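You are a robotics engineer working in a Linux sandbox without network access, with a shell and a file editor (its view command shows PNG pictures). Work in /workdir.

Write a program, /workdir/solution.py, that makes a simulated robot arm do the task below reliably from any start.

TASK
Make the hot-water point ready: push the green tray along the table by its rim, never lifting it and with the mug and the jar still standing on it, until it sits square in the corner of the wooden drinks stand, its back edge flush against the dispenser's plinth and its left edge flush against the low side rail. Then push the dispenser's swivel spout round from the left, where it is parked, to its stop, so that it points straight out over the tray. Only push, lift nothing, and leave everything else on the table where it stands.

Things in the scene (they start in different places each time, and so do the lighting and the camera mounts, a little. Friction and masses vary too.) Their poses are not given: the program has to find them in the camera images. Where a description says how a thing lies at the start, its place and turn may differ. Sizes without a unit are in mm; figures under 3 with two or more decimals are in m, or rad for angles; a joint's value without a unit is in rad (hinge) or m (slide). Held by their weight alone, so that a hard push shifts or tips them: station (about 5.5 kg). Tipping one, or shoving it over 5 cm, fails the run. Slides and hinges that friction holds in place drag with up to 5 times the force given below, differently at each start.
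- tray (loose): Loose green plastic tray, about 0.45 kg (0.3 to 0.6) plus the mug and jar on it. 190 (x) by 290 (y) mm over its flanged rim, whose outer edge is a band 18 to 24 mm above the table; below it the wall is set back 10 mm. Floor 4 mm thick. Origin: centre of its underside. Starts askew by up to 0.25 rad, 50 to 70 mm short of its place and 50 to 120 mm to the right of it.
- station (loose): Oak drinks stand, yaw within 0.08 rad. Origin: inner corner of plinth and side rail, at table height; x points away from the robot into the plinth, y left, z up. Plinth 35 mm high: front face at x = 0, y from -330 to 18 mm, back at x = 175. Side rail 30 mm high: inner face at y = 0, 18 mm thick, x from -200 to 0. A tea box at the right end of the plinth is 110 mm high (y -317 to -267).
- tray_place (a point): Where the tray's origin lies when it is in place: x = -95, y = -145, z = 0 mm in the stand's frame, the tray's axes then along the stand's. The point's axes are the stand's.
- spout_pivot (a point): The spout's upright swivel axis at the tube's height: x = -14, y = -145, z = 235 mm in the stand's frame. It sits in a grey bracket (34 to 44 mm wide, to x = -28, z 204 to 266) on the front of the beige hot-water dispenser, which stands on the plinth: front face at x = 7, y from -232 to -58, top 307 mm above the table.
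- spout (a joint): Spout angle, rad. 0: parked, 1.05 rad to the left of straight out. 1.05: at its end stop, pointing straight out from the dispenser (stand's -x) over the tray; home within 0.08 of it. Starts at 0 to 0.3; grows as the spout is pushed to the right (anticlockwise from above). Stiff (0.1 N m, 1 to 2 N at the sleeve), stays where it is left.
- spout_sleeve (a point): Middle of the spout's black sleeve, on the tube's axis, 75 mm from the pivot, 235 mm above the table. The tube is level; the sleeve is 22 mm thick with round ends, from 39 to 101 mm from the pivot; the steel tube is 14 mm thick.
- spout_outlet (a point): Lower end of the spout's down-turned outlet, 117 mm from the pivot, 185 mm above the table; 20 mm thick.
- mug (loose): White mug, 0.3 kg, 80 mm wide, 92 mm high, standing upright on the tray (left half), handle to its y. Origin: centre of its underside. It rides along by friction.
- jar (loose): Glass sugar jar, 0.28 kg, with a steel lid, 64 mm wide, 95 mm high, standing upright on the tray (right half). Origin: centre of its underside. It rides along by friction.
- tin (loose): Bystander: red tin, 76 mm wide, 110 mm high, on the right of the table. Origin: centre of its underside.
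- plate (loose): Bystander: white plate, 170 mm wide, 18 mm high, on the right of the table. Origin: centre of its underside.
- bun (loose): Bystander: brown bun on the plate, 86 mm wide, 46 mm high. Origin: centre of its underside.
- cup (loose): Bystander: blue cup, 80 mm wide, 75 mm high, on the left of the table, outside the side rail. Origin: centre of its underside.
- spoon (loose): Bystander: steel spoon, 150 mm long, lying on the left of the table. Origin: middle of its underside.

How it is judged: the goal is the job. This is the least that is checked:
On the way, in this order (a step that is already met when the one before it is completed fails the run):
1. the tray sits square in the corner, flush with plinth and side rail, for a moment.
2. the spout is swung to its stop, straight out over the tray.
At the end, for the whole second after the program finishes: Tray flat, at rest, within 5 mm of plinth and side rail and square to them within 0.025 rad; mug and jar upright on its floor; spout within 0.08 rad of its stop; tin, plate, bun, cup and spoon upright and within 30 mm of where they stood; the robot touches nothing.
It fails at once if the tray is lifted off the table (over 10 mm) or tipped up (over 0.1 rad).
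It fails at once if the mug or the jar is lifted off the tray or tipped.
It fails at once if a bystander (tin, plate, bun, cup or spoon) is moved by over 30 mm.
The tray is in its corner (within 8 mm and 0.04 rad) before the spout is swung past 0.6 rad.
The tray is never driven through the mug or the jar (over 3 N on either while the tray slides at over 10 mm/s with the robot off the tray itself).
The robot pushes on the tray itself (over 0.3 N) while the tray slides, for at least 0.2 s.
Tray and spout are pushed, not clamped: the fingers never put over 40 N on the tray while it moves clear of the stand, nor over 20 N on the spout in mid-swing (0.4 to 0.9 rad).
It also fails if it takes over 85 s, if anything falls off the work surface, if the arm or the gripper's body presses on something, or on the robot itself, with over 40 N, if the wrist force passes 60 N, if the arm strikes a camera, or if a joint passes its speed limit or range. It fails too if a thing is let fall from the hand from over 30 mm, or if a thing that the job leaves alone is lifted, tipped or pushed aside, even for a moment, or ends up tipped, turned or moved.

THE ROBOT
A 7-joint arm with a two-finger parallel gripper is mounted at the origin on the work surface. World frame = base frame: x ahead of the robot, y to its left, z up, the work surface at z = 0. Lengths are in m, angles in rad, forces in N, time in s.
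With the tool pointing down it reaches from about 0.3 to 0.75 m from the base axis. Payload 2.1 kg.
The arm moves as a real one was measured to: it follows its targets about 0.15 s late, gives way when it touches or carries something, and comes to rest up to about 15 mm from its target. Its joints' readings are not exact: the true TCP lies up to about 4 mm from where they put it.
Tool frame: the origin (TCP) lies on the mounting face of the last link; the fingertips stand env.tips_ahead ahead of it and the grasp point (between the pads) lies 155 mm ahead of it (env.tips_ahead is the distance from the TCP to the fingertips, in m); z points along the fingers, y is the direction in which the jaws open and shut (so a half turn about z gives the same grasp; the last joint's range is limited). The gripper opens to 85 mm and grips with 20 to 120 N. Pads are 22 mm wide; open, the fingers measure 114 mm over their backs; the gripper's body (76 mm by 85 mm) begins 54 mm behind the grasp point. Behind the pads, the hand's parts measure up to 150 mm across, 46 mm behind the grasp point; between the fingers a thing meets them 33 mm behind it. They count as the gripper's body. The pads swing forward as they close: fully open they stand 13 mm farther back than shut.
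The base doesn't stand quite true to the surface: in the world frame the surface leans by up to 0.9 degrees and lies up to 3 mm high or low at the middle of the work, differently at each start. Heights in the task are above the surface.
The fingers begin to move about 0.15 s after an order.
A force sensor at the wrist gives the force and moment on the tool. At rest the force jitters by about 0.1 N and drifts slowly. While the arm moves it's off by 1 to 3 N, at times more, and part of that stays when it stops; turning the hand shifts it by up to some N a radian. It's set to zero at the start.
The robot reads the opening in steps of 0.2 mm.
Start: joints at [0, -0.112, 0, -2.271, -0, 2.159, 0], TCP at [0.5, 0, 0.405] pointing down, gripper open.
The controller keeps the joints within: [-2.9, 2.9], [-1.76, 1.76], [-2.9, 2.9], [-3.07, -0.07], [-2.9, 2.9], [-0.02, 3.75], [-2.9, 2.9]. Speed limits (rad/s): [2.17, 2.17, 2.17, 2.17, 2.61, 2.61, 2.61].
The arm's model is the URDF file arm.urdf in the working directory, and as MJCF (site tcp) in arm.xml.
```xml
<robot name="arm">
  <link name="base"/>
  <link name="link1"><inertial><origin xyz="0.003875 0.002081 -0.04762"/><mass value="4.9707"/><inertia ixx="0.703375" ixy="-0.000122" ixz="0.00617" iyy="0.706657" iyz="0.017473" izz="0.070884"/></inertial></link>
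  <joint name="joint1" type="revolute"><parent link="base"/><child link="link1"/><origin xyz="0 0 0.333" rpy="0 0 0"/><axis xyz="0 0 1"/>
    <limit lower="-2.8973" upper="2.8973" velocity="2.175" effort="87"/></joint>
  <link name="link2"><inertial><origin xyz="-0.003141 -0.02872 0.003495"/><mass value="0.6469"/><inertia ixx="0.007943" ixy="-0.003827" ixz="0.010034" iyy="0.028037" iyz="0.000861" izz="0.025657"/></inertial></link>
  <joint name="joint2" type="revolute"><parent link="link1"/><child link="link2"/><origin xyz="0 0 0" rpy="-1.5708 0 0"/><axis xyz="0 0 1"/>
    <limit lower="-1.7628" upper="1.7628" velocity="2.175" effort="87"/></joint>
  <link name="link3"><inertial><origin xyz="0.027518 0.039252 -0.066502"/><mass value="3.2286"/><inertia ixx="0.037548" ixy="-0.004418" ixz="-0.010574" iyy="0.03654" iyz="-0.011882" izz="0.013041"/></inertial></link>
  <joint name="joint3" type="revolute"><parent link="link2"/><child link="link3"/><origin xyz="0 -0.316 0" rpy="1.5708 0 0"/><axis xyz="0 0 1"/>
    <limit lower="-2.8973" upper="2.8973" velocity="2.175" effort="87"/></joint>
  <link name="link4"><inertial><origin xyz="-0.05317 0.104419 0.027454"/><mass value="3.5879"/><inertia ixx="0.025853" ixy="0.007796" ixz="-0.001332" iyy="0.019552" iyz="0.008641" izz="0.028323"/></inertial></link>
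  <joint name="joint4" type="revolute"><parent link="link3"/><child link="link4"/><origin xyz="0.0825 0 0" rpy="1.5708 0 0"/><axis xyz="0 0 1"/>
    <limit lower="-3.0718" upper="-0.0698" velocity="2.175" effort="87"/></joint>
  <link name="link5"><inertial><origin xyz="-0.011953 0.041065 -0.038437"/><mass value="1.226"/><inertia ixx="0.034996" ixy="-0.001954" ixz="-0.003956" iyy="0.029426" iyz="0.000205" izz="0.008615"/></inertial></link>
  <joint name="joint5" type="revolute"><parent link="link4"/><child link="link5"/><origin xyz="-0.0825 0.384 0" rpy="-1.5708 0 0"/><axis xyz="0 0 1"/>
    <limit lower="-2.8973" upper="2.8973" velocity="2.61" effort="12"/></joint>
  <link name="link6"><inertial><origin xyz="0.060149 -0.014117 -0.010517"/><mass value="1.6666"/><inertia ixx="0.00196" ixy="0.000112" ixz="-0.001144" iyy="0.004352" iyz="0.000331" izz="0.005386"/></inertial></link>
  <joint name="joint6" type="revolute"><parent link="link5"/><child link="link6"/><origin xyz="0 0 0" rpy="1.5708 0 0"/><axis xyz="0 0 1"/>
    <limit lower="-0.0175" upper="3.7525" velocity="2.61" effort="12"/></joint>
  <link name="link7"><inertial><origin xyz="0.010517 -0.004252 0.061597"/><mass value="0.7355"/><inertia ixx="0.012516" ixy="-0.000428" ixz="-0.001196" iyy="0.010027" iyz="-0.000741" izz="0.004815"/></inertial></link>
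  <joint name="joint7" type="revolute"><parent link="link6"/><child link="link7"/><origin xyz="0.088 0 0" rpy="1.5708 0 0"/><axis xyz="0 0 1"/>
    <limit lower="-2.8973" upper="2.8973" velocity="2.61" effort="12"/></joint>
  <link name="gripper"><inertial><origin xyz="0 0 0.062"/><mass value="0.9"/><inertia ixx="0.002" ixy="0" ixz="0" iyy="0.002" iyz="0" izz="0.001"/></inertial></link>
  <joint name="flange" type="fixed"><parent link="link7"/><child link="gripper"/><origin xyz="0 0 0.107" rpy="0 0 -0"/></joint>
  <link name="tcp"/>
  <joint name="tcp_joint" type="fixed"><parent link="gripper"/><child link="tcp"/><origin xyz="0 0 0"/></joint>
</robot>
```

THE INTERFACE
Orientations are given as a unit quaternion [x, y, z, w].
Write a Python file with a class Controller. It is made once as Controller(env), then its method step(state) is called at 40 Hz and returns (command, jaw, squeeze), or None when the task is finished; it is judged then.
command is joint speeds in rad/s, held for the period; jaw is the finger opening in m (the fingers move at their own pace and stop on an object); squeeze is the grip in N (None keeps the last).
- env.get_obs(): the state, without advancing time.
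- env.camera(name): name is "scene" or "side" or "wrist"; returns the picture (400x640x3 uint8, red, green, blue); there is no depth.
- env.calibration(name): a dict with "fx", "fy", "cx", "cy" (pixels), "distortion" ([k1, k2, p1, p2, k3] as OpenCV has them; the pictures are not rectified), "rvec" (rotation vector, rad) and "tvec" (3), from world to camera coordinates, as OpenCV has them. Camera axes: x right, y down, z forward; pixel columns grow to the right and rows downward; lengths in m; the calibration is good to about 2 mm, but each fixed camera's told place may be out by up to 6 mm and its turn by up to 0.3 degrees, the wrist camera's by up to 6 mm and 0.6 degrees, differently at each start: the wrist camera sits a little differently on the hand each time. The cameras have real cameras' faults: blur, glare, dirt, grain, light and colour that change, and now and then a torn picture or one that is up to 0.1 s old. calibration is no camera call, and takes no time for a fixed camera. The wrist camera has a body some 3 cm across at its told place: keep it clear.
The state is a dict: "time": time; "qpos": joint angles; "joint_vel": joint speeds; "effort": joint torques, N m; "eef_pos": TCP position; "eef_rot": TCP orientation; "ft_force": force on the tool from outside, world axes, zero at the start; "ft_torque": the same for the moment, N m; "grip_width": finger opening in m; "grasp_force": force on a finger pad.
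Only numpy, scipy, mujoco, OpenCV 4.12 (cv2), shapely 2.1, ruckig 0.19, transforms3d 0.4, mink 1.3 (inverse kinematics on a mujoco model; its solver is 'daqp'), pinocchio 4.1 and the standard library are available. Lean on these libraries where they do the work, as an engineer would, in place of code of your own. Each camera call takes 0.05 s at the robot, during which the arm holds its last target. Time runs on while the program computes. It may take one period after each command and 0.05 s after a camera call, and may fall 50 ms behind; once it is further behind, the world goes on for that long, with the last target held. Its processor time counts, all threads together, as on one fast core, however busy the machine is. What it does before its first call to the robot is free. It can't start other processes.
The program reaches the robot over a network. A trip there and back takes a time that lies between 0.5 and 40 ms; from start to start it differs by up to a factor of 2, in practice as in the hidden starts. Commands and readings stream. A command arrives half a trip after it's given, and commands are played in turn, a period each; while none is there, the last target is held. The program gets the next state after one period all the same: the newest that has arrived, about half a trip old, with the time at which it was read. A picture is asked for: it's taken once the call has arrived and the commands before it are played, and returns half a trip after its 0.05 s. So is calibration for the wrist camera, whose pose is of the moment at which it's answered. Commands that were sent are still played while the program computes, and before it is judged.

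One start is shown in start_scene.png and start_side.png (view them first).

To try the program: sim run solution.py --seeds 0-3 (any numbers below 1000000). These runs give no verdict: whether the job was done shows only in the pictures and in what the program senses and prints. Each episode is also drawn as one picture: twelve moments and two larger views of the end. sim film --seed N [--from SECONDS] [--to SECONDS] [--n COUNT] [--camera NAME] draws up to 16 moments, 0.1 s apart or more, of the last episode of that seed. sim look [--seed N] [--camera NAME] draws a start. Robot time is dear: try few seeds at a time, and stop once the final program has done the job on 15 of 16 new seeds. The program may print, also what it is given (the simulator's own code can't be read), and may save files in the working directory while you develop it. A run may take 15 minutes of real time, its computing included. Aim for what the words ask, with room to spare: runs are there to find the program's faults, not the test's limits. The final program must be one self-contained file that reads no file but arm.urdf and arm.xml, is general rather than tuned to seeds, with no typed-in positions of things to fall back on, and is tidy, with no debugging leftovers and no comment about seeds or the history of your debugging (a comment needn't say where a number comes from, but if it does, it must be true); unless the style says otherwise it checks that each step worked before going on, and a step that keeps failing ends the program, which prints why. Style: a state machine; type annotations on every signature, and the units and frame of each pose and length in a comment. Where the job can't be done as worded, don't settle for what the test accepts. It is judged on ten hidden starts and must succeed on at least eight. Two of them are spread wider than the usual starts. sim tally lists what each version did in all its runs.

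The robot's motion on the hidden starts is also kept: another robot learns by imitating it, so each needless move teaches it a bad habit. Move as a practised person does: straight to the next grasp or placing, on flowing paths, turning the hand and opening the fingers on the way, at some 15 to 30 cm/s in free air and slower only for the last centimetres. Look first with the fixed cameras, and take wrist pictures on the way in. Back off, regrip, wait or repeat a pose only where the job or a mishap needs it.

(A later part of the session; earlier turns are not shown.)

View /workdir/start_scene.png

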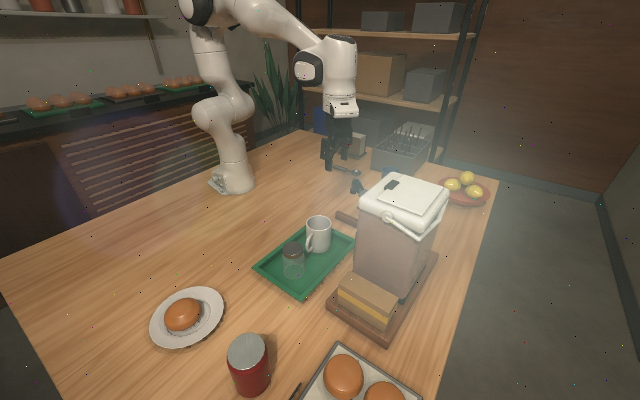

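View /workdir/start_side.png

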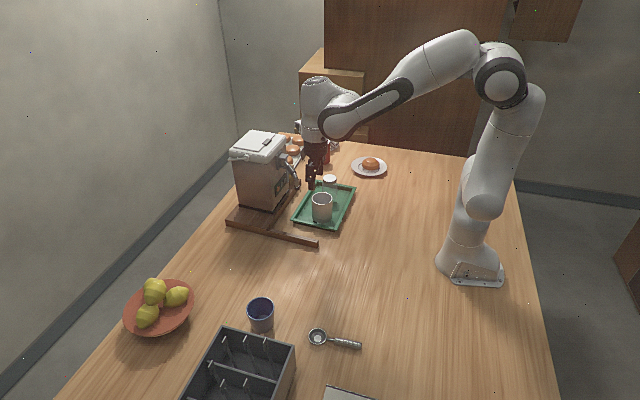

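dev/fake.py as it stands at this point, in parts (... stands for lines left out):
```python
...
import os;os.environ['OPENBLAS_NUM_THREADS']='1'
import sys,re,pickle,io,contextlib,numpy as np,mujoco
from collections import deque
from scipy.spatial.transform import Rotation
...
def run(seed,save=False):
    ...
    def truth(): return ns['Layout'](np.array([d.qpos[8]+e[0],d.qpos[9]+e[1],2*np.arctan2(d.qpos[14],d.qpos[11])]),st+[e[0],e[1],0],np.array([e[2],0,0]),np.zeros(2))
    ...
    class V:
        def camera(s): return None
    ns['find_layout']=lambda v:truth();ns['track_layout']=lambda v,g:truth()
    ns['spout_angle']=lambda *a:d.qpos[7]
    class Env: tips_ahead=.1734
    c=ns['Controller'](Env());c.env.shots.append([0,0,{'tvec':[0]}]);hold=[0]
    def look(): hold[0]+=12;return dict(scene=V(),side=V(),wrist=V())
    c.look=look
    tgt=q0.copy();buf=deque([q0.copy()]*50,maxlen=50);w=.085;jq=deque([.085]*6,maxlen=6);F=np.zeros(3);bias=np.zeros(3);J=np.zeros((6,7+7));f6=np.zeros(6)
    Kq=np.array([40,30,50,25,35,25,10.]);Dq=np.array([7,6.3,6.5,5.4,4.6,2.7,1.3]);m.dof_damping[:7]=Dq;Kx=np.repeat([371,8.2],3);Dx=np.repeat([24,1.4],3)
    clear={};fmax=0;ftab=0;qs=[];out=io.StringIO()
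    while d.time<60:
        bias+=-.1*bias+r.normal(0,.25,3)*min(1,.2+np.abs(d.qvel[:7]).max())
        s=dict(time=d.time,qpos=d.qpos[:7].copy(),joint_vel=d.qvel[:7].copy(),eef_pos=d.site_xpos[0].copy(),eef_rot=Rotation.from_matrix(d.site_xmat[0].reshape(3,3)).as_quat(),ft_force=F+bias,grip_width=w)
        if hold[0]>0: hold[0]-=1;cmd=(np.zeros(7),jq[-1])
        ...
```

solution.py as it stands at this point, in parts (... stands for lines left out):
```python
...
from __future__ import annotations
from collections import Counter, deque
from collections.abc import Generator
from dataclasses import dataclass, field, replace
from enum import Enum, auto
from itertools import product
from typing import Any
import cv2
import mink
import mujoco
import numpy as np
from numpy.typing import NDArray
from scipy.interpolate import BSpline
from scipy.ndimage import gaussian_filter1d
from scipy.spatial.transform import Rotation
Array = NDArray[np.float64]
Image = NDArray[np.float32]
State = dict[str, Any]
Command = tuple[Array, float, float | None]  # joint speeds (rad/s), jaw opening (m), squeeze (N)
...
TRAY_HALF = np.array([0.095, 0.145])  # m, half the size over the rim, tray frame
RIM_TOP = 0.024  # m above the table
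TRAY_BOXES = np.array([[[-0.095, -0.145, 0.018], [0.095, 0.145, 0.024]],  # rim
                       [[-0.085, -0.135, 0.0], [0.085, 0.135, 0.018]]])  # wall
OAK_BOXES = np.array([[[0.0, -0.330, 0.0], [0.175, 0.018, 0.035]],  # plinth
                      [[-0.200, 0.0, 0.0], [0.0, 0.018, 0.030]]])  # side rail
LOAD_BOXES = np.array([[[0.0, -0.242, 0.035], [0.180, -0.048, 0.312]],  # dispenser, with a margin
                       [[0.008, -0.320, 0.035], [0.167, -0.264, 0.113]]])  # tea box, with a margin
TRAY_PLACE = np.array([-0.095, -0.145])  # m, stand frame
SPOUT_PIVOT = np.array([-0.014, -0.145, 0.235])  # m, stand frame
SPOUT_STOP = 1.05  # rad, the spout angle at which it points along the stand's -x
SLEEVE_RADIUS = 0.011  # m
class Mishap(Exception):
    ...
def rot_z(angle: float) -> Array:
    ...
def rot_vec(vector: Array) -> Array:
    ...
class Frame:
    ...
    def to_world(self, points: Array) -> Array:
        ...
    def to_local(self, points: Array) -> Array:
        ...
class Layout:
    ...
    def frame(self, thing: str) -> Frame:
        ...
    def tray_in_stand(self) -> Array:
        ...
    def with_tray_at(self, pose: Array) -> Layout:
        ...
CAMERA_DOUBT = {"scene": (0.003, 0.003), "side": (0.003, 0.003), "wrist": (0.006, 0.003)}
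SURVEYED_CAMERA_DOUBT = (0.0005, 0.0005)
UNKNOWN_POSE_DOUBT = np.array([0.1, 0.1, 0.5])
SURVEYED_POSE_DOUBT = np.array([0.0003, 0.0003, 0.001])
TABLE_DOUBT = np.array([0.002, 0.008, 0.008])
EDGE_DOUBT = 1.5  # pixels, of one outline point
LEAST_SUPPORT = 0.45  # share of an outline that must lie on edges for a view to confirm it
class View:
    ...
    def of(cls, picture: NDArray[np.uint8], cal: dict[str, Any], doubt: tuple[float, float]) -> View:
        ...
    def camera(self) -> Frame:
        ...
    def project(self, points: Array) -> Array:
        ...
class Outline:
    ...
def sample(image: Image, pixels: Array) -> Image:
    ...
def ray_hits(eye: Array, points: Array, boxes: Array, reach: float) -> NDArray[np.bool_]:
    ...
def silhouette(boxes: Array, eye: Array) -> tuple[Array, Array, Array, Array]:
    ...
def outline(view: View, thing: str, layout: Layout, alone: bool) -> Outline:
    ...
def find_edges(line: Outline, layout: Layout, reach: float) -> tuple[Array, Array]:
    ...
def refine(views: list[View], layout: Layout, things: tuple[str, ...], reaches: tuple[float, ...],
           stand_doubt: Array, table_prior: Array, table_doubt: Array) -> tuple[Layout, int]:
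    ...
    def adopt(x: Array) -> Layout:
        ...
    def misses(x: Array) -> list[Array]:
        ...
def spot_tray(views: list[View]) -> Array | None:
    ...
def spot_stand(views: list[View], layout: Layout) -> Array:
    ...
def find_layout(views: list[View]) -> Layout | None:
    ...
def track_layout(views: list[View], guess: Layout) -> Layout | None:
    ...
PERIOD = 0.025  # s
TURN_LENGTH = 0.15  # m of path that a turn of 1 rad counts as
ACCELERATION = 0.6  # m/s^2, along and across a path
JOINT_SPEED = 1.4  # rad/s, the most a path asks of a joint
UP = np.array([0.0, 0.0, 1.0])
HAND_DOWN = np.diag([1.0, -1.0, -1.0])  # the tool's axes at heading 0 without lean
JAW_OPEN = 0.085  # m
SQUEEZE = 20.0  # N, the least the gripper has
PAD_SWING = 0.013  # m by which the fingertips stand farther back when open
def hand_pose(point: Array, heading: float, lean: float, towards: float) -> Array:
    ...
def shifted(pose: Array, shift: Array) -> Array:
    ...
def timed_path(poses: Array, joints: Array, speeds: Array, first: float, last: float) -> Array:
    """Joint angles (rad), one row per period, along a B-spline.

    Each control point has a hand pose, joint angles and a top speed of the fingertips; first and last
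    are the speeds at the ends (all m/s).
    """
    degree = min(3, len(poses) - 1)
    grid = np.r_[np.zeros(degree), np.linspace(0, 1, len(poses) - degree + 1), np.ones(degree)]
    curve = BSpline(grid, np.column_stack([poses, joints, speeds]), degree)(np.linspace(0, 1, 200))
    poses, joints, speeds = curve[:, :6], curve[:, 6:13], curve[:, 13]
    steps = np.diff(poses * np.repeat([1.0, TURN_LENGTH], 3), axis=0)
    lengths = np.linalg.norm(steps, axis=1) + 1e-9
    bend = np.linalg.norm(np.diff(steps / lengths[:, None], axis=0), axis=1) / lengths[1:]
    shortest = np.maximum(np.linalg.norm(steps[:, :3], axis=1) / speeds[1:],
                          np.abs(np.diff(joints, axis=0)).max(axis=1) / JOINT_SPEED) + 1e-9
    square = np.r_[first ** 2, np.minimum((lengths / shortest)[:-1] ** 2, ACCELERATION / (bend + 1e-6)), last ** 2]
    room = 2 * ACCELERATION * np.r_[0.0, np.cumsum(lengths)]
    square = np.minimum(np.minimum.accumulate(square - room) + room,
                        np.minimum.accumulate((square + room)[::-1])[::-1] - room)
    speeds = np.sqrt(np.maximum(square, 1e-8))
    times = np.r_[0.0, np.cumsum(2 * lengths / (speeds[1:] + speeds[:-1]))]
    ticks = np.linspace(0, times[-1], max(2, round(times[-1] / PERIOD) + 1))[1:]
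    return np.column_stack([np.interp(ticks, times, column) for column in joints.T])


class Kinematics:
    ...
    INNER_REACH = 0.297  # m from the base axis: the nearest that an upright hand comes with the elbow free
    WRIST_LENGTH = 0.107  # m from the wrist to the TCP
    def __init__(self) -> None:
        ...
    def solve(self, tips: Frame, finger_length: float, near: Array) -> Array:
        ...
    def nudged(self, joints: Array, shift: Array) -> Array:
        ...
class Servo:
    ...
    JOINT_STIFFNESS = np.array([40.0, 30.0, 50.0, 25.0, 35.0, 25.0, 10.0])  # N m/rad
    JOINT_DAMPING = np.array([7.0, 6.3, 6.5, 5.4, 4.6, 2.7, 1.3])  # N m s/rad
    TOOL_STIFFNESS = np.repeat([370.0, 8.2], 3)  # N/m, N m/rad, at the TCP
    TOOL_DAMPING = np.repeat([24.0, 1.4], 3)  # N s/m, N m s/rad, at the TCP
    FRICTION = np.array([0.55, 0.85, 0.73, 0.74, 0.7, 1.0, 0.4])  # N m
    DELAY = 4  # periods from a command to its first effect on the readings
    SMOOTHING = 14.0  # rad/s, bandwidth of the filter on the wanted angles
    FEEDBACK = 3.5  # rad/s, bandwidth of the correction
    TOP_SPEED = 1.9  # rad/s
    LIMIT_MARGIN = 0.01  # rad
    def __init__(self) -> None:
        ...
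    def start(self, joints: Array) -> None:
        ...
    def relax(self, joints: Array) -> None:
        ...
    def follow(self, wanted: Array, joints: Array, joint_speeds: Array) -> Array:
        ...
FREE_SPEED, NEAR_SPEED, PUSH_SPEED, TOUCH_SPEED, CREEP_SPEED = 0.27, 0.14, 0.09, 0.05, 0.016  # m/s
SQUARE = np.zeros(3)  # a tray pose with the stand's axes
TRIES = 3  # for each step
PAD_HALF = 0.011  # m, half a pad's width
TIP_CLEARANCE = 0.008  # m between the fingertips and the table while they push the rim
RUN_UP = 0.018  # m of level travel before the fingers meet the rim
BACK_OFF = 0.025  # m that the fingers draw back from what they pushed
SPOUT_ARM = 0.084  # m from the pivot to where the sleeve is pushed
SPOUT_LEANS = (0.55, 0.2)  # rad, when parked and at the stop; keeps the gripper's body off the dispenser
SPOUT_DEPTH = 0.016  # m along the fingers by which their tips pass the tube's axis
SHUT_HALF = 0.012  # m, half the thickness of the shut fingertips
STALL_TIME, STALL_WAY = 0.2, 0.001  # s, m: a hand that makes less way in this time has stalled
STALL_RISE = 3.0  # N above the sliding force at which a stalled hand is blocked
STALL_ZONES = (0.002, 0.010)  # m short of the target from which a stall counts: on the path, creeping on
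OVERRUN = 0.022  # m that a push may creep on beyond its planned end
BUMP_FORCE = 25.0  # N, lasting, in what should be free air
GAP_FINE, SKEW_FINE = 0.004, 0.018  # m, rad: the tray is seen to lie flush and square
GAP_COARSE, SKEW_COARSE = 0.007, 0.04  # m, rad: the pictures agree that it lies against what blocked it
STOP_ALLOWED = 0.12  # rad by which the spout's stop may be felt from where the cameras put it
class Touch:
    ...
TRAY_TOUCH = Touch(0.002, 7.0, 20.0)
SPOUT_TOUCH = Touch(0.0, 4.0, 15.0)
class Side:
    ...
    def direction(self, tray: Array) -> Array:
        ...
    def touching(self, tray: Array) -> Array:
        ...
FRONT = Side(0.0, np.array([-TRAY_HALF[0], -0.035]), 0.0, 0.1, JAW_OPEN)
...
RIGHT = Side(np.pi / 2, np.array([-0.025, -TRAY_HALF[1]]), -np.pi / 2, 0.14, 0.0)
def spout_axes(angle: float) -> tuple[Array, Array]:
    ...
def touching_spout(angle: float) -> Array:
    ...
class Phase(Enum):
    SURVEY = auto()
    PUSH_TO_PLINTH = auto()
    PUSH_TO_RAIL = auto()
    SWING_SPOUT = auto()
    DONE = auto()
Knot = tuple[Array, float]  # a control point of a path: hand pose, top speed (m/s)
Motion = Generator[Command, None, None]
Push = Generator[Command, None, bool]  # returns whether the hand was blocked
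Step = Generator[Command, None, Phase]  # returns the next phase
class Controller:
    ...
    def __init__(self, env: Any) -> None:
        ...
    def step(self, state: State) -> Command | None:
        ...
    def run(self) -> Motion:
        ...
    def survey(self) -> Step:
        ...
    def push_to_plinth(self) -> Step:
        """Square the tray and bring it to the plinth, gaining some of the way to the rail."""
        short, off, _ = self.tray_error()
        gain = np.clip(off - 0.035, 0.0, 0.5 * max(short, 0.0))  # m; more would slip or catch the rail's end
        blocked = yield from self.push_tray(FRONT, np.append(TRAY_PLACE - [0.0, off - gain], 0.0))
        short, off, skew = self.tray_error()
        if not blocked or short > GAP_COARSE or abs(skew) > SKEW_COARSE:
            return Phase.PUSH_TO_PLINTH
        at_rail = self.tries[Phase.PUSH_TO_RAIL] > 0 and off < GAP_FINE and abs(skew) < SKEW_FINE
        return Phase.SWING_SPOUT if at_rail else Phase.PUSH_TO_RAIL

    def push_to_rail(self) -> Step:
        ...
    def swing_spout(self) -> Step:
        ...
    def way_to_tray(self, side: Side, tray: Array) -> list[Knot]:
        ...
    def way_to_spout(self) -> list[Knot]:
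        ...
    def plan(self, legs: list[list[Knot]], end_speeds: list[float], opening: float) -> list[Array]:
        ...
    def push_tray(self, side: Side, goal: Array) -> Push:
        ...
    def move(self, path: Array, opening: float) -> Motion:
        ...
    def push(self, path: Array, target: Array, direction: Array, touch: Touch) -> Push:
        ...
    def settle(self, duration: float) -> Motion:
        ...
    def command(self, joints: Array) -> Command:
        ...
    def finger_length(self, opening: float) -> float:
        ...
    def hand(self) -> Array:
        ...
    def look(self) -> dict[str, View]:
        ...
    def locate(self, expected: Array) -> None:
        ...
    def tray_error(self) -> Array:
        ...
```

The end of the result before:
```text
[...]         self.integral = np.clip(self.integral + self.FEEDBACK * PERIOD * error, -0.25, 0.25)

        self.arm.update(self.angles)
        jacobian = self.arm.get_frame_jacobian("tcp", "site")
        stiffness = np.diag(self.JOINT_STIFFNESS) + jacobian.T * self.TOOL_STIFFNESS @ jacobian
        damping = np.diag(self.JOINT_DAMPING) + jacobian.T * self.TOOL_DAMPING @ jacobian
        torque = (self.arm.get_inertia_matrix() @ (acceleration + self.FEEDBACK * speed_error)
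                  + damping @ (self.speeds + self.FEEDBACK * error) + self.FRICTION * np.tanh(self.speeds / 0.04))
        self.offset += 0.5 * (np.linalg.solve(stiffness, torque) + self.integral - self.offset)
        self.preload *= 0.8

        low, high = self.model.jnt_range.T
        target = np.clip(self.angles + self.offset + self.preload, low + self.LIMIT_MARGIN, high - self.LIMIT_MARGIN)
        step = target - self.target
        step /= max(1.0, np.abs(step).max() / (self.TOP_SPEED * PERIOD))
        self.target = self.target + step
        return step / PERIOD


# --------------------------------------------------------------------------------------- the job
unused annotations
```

```bash
cd /workdir; python - <<'E'
s=open('solution.py').read()
def rep(a,b):
    global s
    assert a in s,a
    s=s.replace(a,b)
rep("# m; more would slip or catch the rail's end","# m; stays clear of the rail, within the pads' grip")
rep("    square = np.r_[first ** 2,","    # Squared speeds: capped at each point, then by what can be reached from before and braked from after.\n    square = np.r_[first ** 2,")
open('solution.py','w').write(s)
E
awk 'length>120' solution.py
sed 's/\[q0.copy()\]\*50,maxlen=50/[q0.copy()]*82,maxlen=82/' dev/fake.py > /tmp/fake_slow.py; python /tmp/fake_slow.py 300-311 | cut -c1-170
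sim run solution.py --seeds 1000-1007
```

```text
300 t=15.1 tries=[1, 1, 1, 1] tray [ 0. -0. -0.] spout 1.050 F 11 q3 0.41 q5 0.48 q4 2.65| handle:-10(body 4.4) o:10(a 12.1) st [ 0.71  0.19 -0.03] rel0 0.22 
301 t=16.3 tries=[1, 1, 1, 1] tray [-0.4 -0.   0. ] spout 1.050 F 12 q3 0.23 q5 0.65 q4 2.70| jar:6(body 4.9) o:9(a 13.2) t:2(a 7.3) st [ 0.65  0.07 -0.04] rel0 0.15 
302 t=14.4 tries=[1, 1, 1, 1] tray [-0.1 -0.  -0.2] spout 1.050 F 15 q3 0.45 q5 0.44 q4 2.63| jar:9(body 6.6) disp:12(body 11.2) o:11(a 11.7) st [0.72 0.24 0.12] rel0 -0.
303 t=15.7 tries=[1, 1, 1, 1] tray [-0.1 -0.  -0.2] spout 1.050 F 12 q3 0.16 q5 0.69 q4 2.85| o:7(a 12.5) t:2(a 6.6) st [0.62 0.14 0.07] rel0 -0.26 
304 t=14.4 tries=[1, 1, 1, 1] tray [-0.1 -0.  -0.1] spout 1.050 F 10 q3 0.40 q5 0.42 q4 2.82| disp:11(body 11.3) o:10(a 11.5) st [ 0.68  0.31 -0.03] rel0 0.19 
305 t=13.9 tries=[1, 1, 1, 1] tray [-0.7 -0.4 -4. ] spout 1.050 F 14 q3 0.43 q5 0.44 q4 2.73| o:7(a 11.1) st [ 0.71  0.24 -0.01] rel0 0.08 
306 t=16.3 tries=[1, 1, 1, 1] tray [-0.2 -0.  -0.3] spout 1.050 F 12 q3 0.38 q5 0.69 q4 2.93| o:-0(c 0.0) st [ 0.59  0.1  -0.08] rel0 0.23 
307 t=14.3 tries=[1, 1, 1, 1] tray [-0.2 -0.  -0.2] spout 1.050 F 11 q3 0.43 q5 0.47 q4 2.80| o:7(a 11.2) st [0.7  0.23 0.04] rel0 -0.25 
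308 t=14.5 tries=[1, 1, 1, 1] tray [-0.1 -0.  -0. ] spout 1.050 F 18 q3 0.44 q5 0.50 q4 2.69| o:9(a 11.5) st [0.71 0.19 0.08] rel0 -0.28 
309 t=14.7 tries=[1, 1, 1, 1] tray [-0.  0. -0.] spout 1.050 F 18 q3 0.20 q5 0.74 q4 2.62| jar:11(body 6.8) o:8(a 11.5) st [0.62 0.02 0.12] rel0 0.08 
310 t=14.2 tries=[1, 1, 1, 1] tray [-0.2 -0.  -0.3] spout 1.050 F 13 q3 0.41 q5 0.42 q4 2.79| handle:4(body 3.9) disp:12(body 10.9) o:9(a 11.2) st [0.68 0.33 0.04] rel0 -
311 t=14.5 tries=[1, 1, 1, 1] tray [-0. -0. -0.] spout 1.050 F 12 q3 0.37 q5 0.66 q4 2.99| o:7(a 11.4) st [0.6  0.19 0.03] rel0 0.19 
seed 1000: ran (16.26 s, 0.07 s of it while the program computed)
  peaks (forces smoothed over 0.04 s; joint_speed as a share of its limit): {'wrist_N': 11.72, 'joint_speed': 0.67}
  printed:
    Tray: -0.5 mm short, 71.4 mm from the rail, 0.003 rad askew.
    Tray: -1.4 mm short, -0.5 mm from the rail, -0.005 rad askew.
    Spout: the hand met a stop at 1.04 rad.
    Done: the tray is in its corner and the spout at its stop.
seed 1001: ran (15.36 s, 0.08 s of it while the program computed)
  peaks (forces smoothed over 0.04 s; joint_speed as a share of its limit): {'wrist_N': 11.42, 'joint_speed': 0.57}
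  printed:
    Tray: 0.4 mm short, 39.5 mm from the rail, -0.002 rad askew.
    Tray: 0.0 mm short, 1.5 mm from the rail, 0.001 rad askew.
    Spout: the hand met a stop at 1.08 rad.
    Done: the tray is in its corner and the spout at its stop.
seed 1002: ran (16.06 s, 0.08 s of it while the program computed)
  peaks (forces smoothed over 0.04 s; joint_speed as a share of its limit): {'wrist_N': 12.57, 'joint_speed': 0.55}
  printed:
    Tray: 0.0 mm short, 84.6 mm from the rail, -0.005 rad askew.
    Tray: -0.8 mm short, 0.2 mm from the rail, -0.001 rad askew.
    Spout: the hand met a stop at 1.07 rad.
    Done: the tray is in its corner and the spout at its stop.
seed 1003: ran (15.97 s, 0.09 s of it while the program computed)
  peaks (forces smoothed over 0.04 s; joint_speed as a share of its limit): {'wrist_N': 12.45, 'joint_speed': 0.56}
  printed:
    Tray: 0.5 mm short, 74.1 mm from the rail, -0.007 rad askew.
    Tray: 0.0 mm short, 1.4 mm from the rail, 0.003 rad askew.
    Spout: the hand met a stop at 1.07 rad.
    Done: the tray is in its corner and the spout at its stop.
seed 1004: ran (15.62 s, 0.13 s of it while the program computed)
  peaks (forces smoothed over 0.04 s; joint_speed as a share of its limit): {'wrist_N': 13.18, 'joint_speed': 0.55}
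  printed:
    Tray: 0.3 mm short, 87.3 mm from the rail, -0.001 rad askew.
    Tray: 1.8 mm short, -0.1 mm from the rail, -0.004 rad askew.
    Spout: the hand met a stop at 1.10 rad.
    Done: the tray is in its corner and the spout at its stop.
seed 1005: ran (15.88 s, 0.13 s of it while the program computed)
  peaks (forces smoothed over 0.04 s; joint_speed as a share of its limit): {'wrist_N': 11.13, 'joint_speed': 0.56}
  printed:
    Tray: 0.7 mm short, 90.9 mm from the rail, -0.002 rad askew.
    Tray: -0.0 mm short, -1.1 mm from the rail, -0.002 rad askew.
    Spout: the hand met a stop at 1.04 rad.
    Done: the tray is in its corner and the spout at its stop.
seed 1006: ran (15.91 s, 0.12 s of it while the program computed)
  peaks (forces smoothed over 0.04 s; joint_speed as a share of its limit): {'wrist_N': 10.2, 'joint_speed': 0.56}
  printed:
    Tray: 0.5 mm short, 65.3 mm from the rail, -0.003 rad askew.
    Tray: 1.5 mm short, -0.5 mm from the rail, -0.010 rad askew.
    Spout: the hand met a stop at 1.06 rad.
    Done: the tray is in its corner and the spout at its stop.
seed 1007: ran (15.32 s, 0.18 s of it while the program computed)
  peaks (forces smoothed over 0.04 s; joint_speed as a share of its limit): {'wrist_N': 11.94, 'joint_speed': 0.56}
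  printed:
    Tray: 0.8 mm short, 70.5 mm from the rail, 0.001 rad askew.
    Tray: 0.5 mm short, 0.6 mm from the rail, -0.007 rad askew.
    Spout: the hand met a stop at 1.02 rad.
    Done: the tray is in its corner and the spout at its stop.
seed 1000 drawn, picture: /workdir/pics/film_52_1000.png
seed 1001 drawn, picture: /workdir/pics/film_52_1001.png
seed 1002 drawn, picture: /workdir/pics/film_52_1002.png
seed 1003 drawn, picture: /workdir/pics/film_52_1003.png
seed 1004 drawn, picture: /workdir/pics/film_52_1004.png
seed 1005 drawn, picture: /workdir/pics/film_52_1005.png
seed 1006 drawn, picture: /workdir/pics/film_52_1006.png
seed 1007 drawn, picture: /workdir/pics/film_52_1007.png
8 run
```

```bash
cd /workdir; sim run solution.py --seeds 1008-1015 | grep -v drawn; python - <<'E'
import cv2,glob,numpy as np
T=[]
for s in range(1000,1016):
    im=cv2.imread(sorted(glob.glob(f'/workdir/pics/film_*_{s}.png'))[-1])
    t=np.hstack([im[735:1025,110:420],cv2.resize(im[790:1080,690:1060],(370,290))]);cv2.putText(t,str(s),(5,20),0,.7,(255,255,255),2);T.append(t)
for k,n in ((0,'a'),(8,'b')): cv2.imwrite(f'/tmp/{n}.png',cv2.resize(np.vstack([np.hstack(T[k+i:k+i+2]) for i in range(0,8,2)]),None,fx=1.35,fy=1.35,interpolation=cv2.INTER_CUBIC))
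E
```

View /tmp/a.png

View /tmp/b.png

```text
seed 1008: ran (15.64 s, 0.07 s of it while the program computed)
  peaks (forces smoothed over 0.04 s; joint_speed as a share of its limit): {'wrist_N': 10.13, 'joint_speed': 0.57}
  printed:
    Tray: -0.7 mm short, 63.0 mm from the rail, 0.001 rad askew.
    Tray: 0.5 mm short, -1.4 mm from the rail, -0.014 rad askew.
    Spout: the hand met a stop at 1.02 rad.
    Done: the tray is in its corner and the spout at its stop.
seed 1009: ran (15.2 s, 0.07 s of it while the program computed)
  peaks (forces smoothed over 0.04 s; joint_speed as a share of its limit): {'wrist_N': 10.62, 'joint_speed': 0.55}
  printed:
    Tray: 0.3 mm short, 62.9 mm from the rail, -0.003 rad askew.
    Tray: 0.3 mm short, -0.2 mm from the rail, -0.004 rad askew.
    Spout: the hand met a stop at 1.06 rad.
    Done: the tray is in its corner and the spout at its stop.
seed 1010: ran (15.63 s, 0.07 s of it while the program computed)
  peaks (forces smoothed over 0.04 s; joint_speed as a share of its limit): {'wrist_N': 12.65, 'joint_speed': 0.56}
  printed:
    Tray: 0.4 mm short, 69.2 mm from the rail, -0.001 rad askew.
    Tray: 0.9 mm short, -0.2 mm from the rail, -0.007 rad askew.
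    Spout: the hand met a stop at 1.06 rad.
    Done: the tray is in its corner and the spout at its stop.
seed 1011: ran (15.75 s, 0.07 s of it while the program computed)
  peaks (forces smoothed over 0.04 s; joint_speed as a share of its limit): {'wrist_N': 11.75, 'joint_speed': 0.56}
  printed:
    Tray: 0.1 mm short, 68.0 mm from the rail, -0.005 rad askew.
    Tray: 0.7 mm short, -0.2 mm from the rail, -0.009 rad askew.
    Spout: the hand met a stop at 1.05 rad.
    Done: the tray is in its corner and the spout at its stop.
seed 1012: ran (15.39 s, 0.05 s of it while the program computed)
  peaks (forces smoothed over 0.04 s; joint_speed as a share of its limit): {'wrist_N': 10.98, 'joint_speed': 0.56}
  printed:
    Tray: 0.1 mm short, 56.8 mm from the rail, -0.002 rad askew.
    Tray: 1.2 mm short, 0.3 mm from the rail, -0.005 rad askew.
    Spout: the hand met a stop at 1.01 rad.
    Done: the tray is in its corner and the spout at its stop.
seed 1013: ran (15.97 s, 0.08 s of it while the program computed)
  peaks (forces smoothed over 0.04 s; joint_speed as a share of its limit): {'wrist_N': 13.79, 'joint_speed': 0.56}
  printed:
    Tray: -0.9 mm short, 55.6 mm from the rail, -0.005 rad askew.
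    Tray: -0.2 mm short, -0.7 mm from the rail, -0.009 rad askew.
    Spout: the hand met a stop at 1.01 rad.
    Done: the tray is in its corner and the spout at its stop.
seed 1014: ran (14.8 s)
  peaks (forces smoothed over 0.04 s; joint_speed as a share of its limit): {'wrist_N': 11.99, 'joint_speed': 0.56}
  printed:
    Tray: 0.2 mm short, 38.1 mm from the rail, 0.005 rad askew.
    Tray: 1.4 mm short, 0.5 mm from the rail, -0.005 rad askew.
    Spout: the hand met a stop at 1.04 rad.
    Done: the tray is in its corner and the spout at its stop.
seed 1015: ran (15.97 s, 0.07 s of it while the program computed)
  peaks (forces smoothed over 0.04 s; joint_speed as a share of its limit): {'wrist_N': 16.59, 'joint_speed': 0.55}
  printed:
    Tray: -4.0 mm short, 69.0 mm from the rail, 0.012 rad askew.
    Tray: 1.3 mm short, -0.4 mm from the rail, -0.004 rad askew.
    Spout: the hand met a stop at 1.09 rad.
    Done: the tray is in its corner and the spout at its stop.
8 run
```

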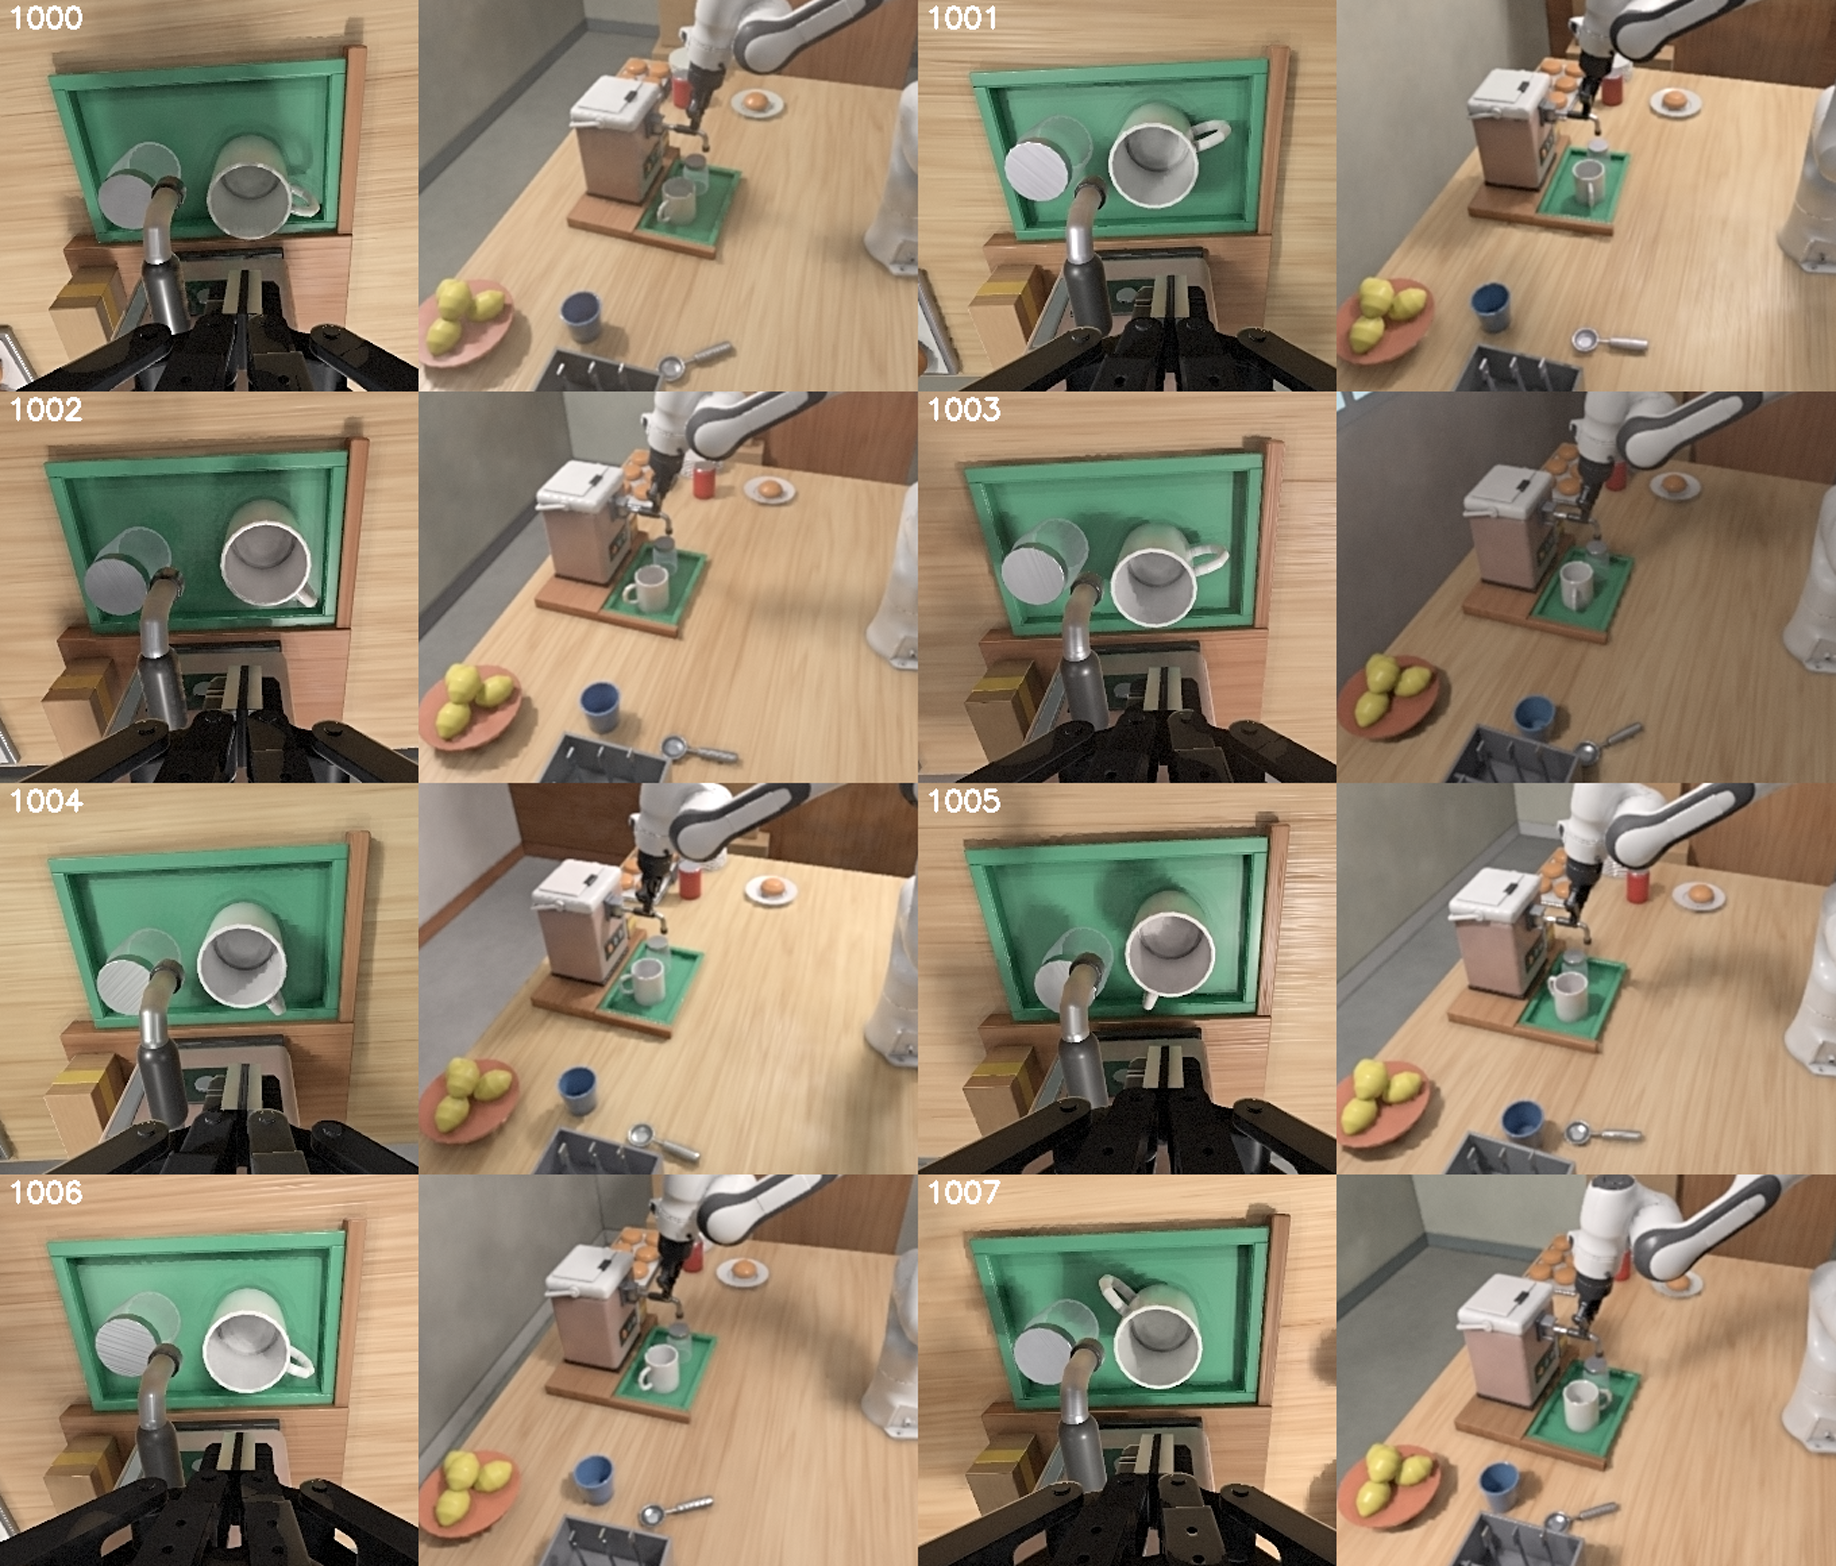

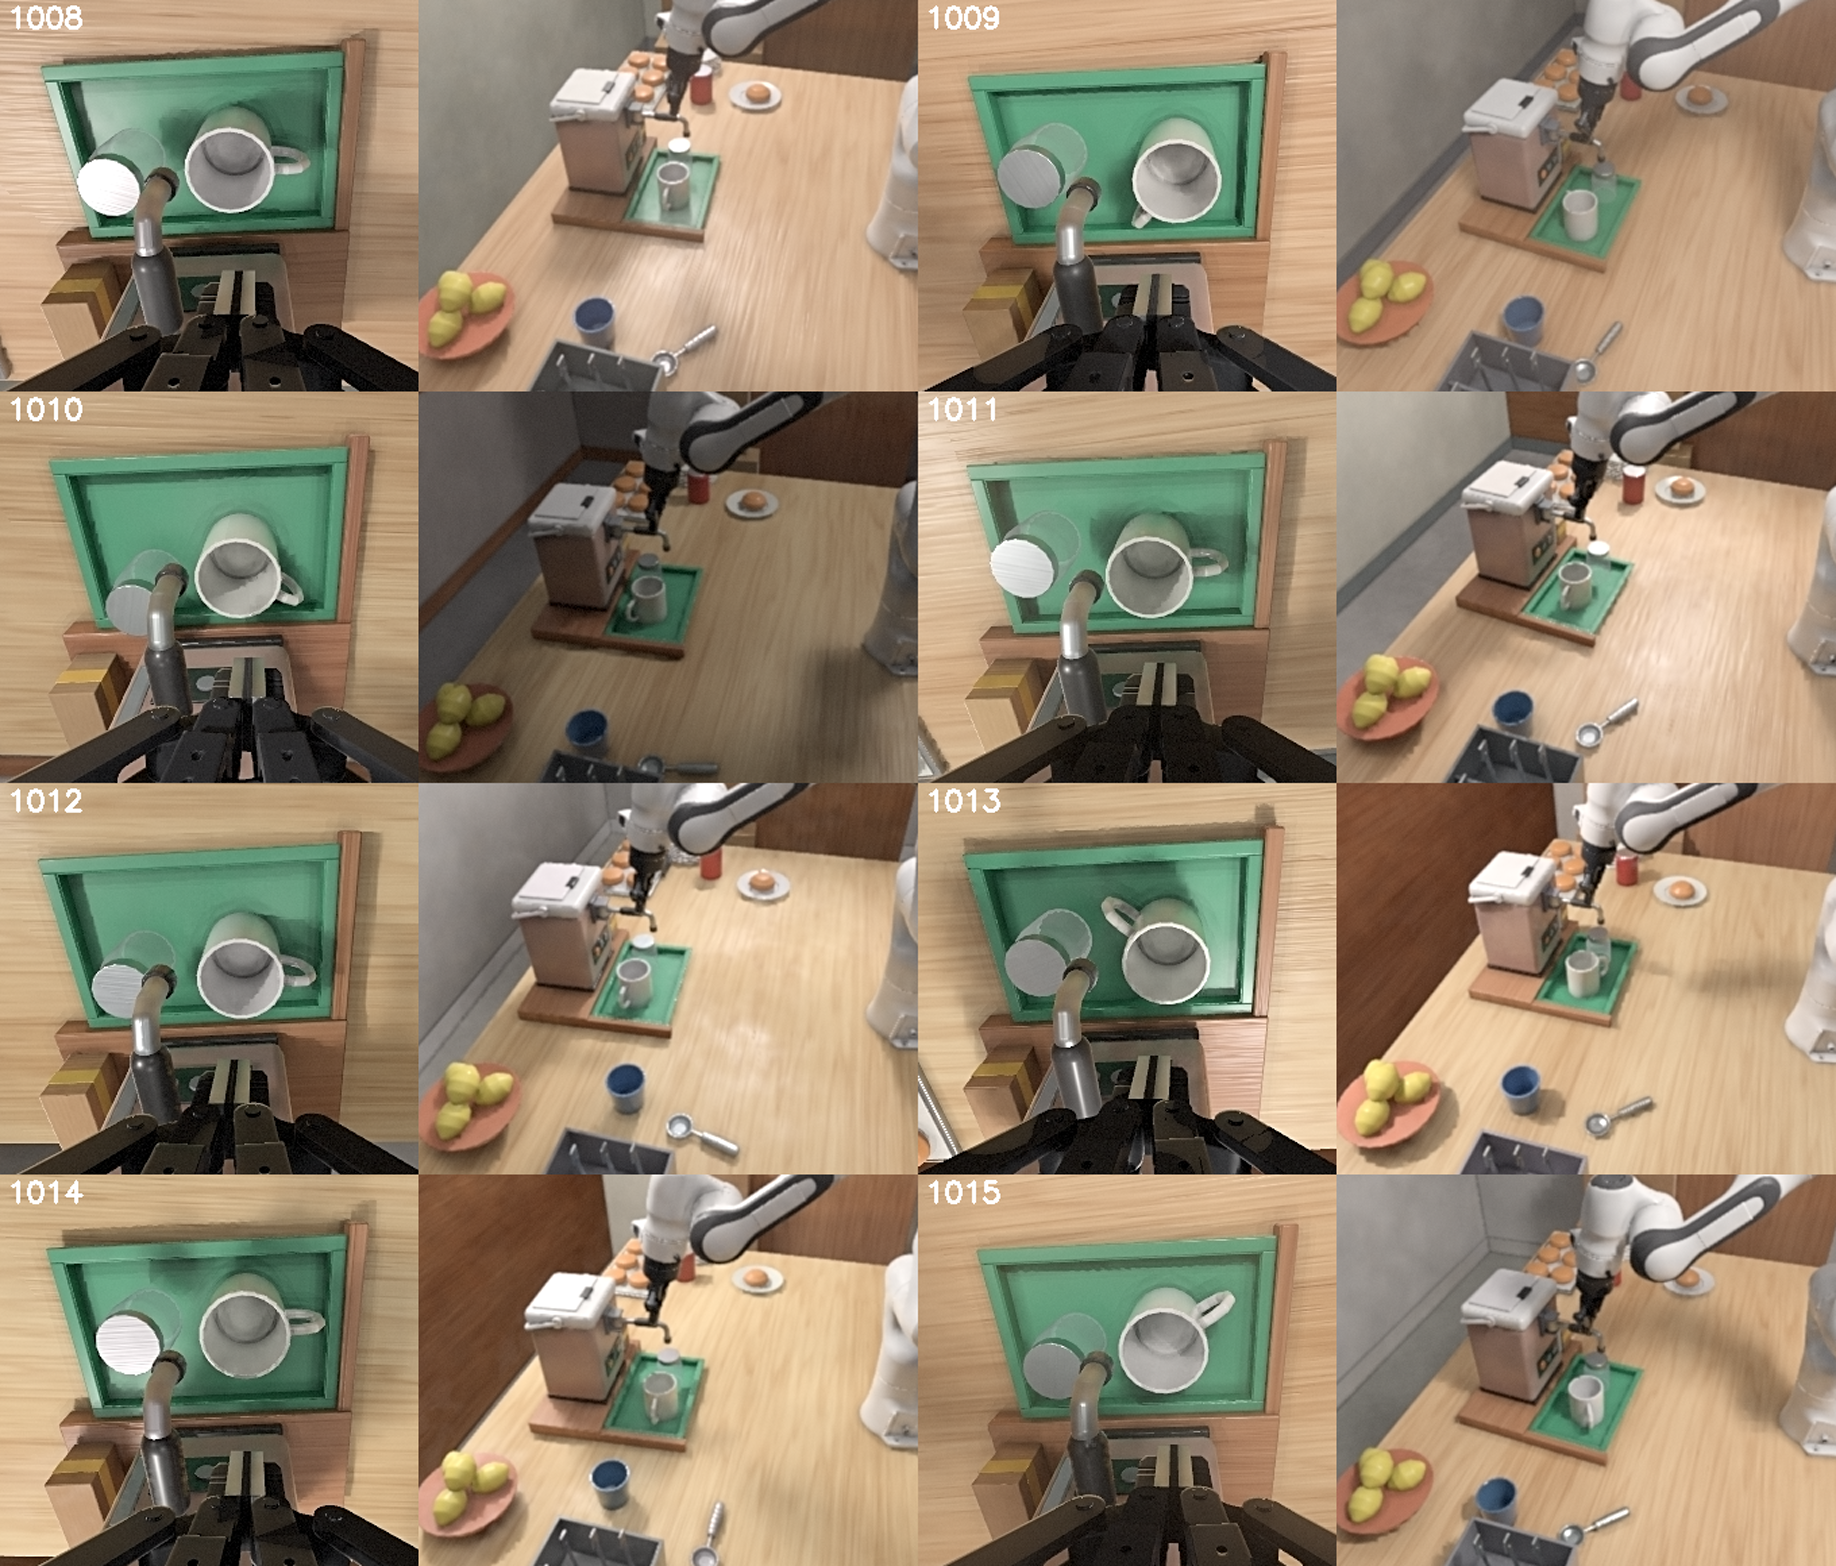

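```bash
cd /workdir; sim film --seed 1015 --from 2.2 --to 13.5 --n 16 --camera wrist; sim tally solution.py; ls -t pics | head -1; cp pics/$(ls -t pics | head -1) /tmp/a.png
```

View /tmp/a.png

```text
picture: /workdir/pics/part_0_1015.png
version 1, dev/capture.py: 8 runs, on seeds 0-7; peak wrist force 0 N, highest fall 0 mm, largest shift of a thing to be left alone 0 mm
version 2, dev/ident.py: 2 runs, on seeds 0-1; peak wrist force 2 N, highest fall 0 mm, largest shift of a thing to be left alone 0 mm
version 3, dev/logged.py: 1 runs, on seeds 2; peak wrist force 82 N, highest fall 0 mm, largest shift of a thing to be left alone 0 mm
version 4, dev/logged.py: 1 runs, on seeds 2; peak wrist force 13 N, highest fall 0 mm, largest shift of a thing to be left alone 0 mm
version 5, dev/logged.py: 4 runs, on seeds 1,4-6; peak wrist force 11 N, highest fall 0 mm, largest shift of a thing to be left alone 0 mm
version 6, dev/logged.py: 4 runs, on seeds 10-13; peak wrist force 12 N, highest fall 0 mm, largest shift of a thing to be left alone 0 mm
version 7, dev/capture.py: 24 runs, on seeds 20-43; peak wrist force 0 N, highest fall 0 mm, largest shift of a thing to be left alone 0 mm
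version 8, solution.py as it stands: 16 runs, on seeds 1000-1015; peak wrist force 17 N, highest fall 0 mm, largest shift of a thing to be left alone 0 mm
part_0_1015.png
```

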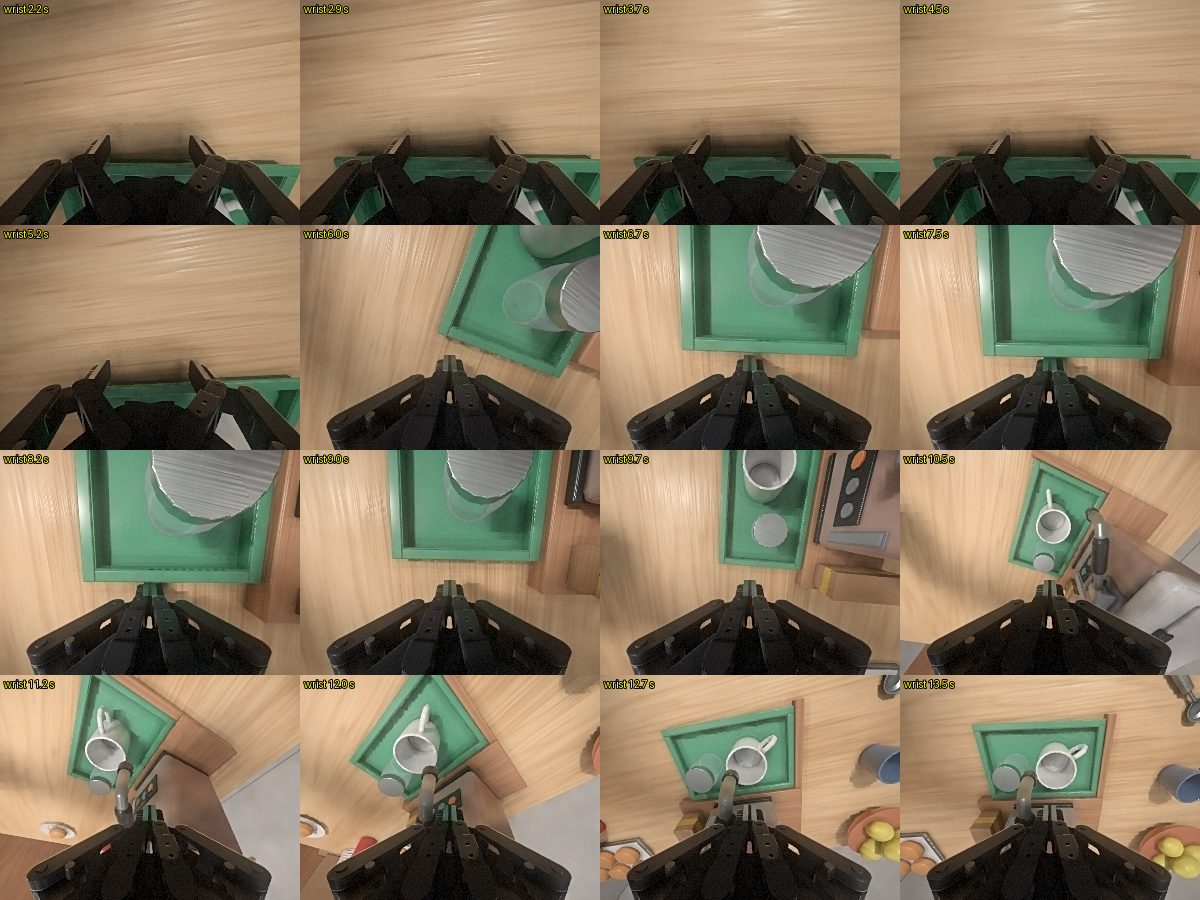

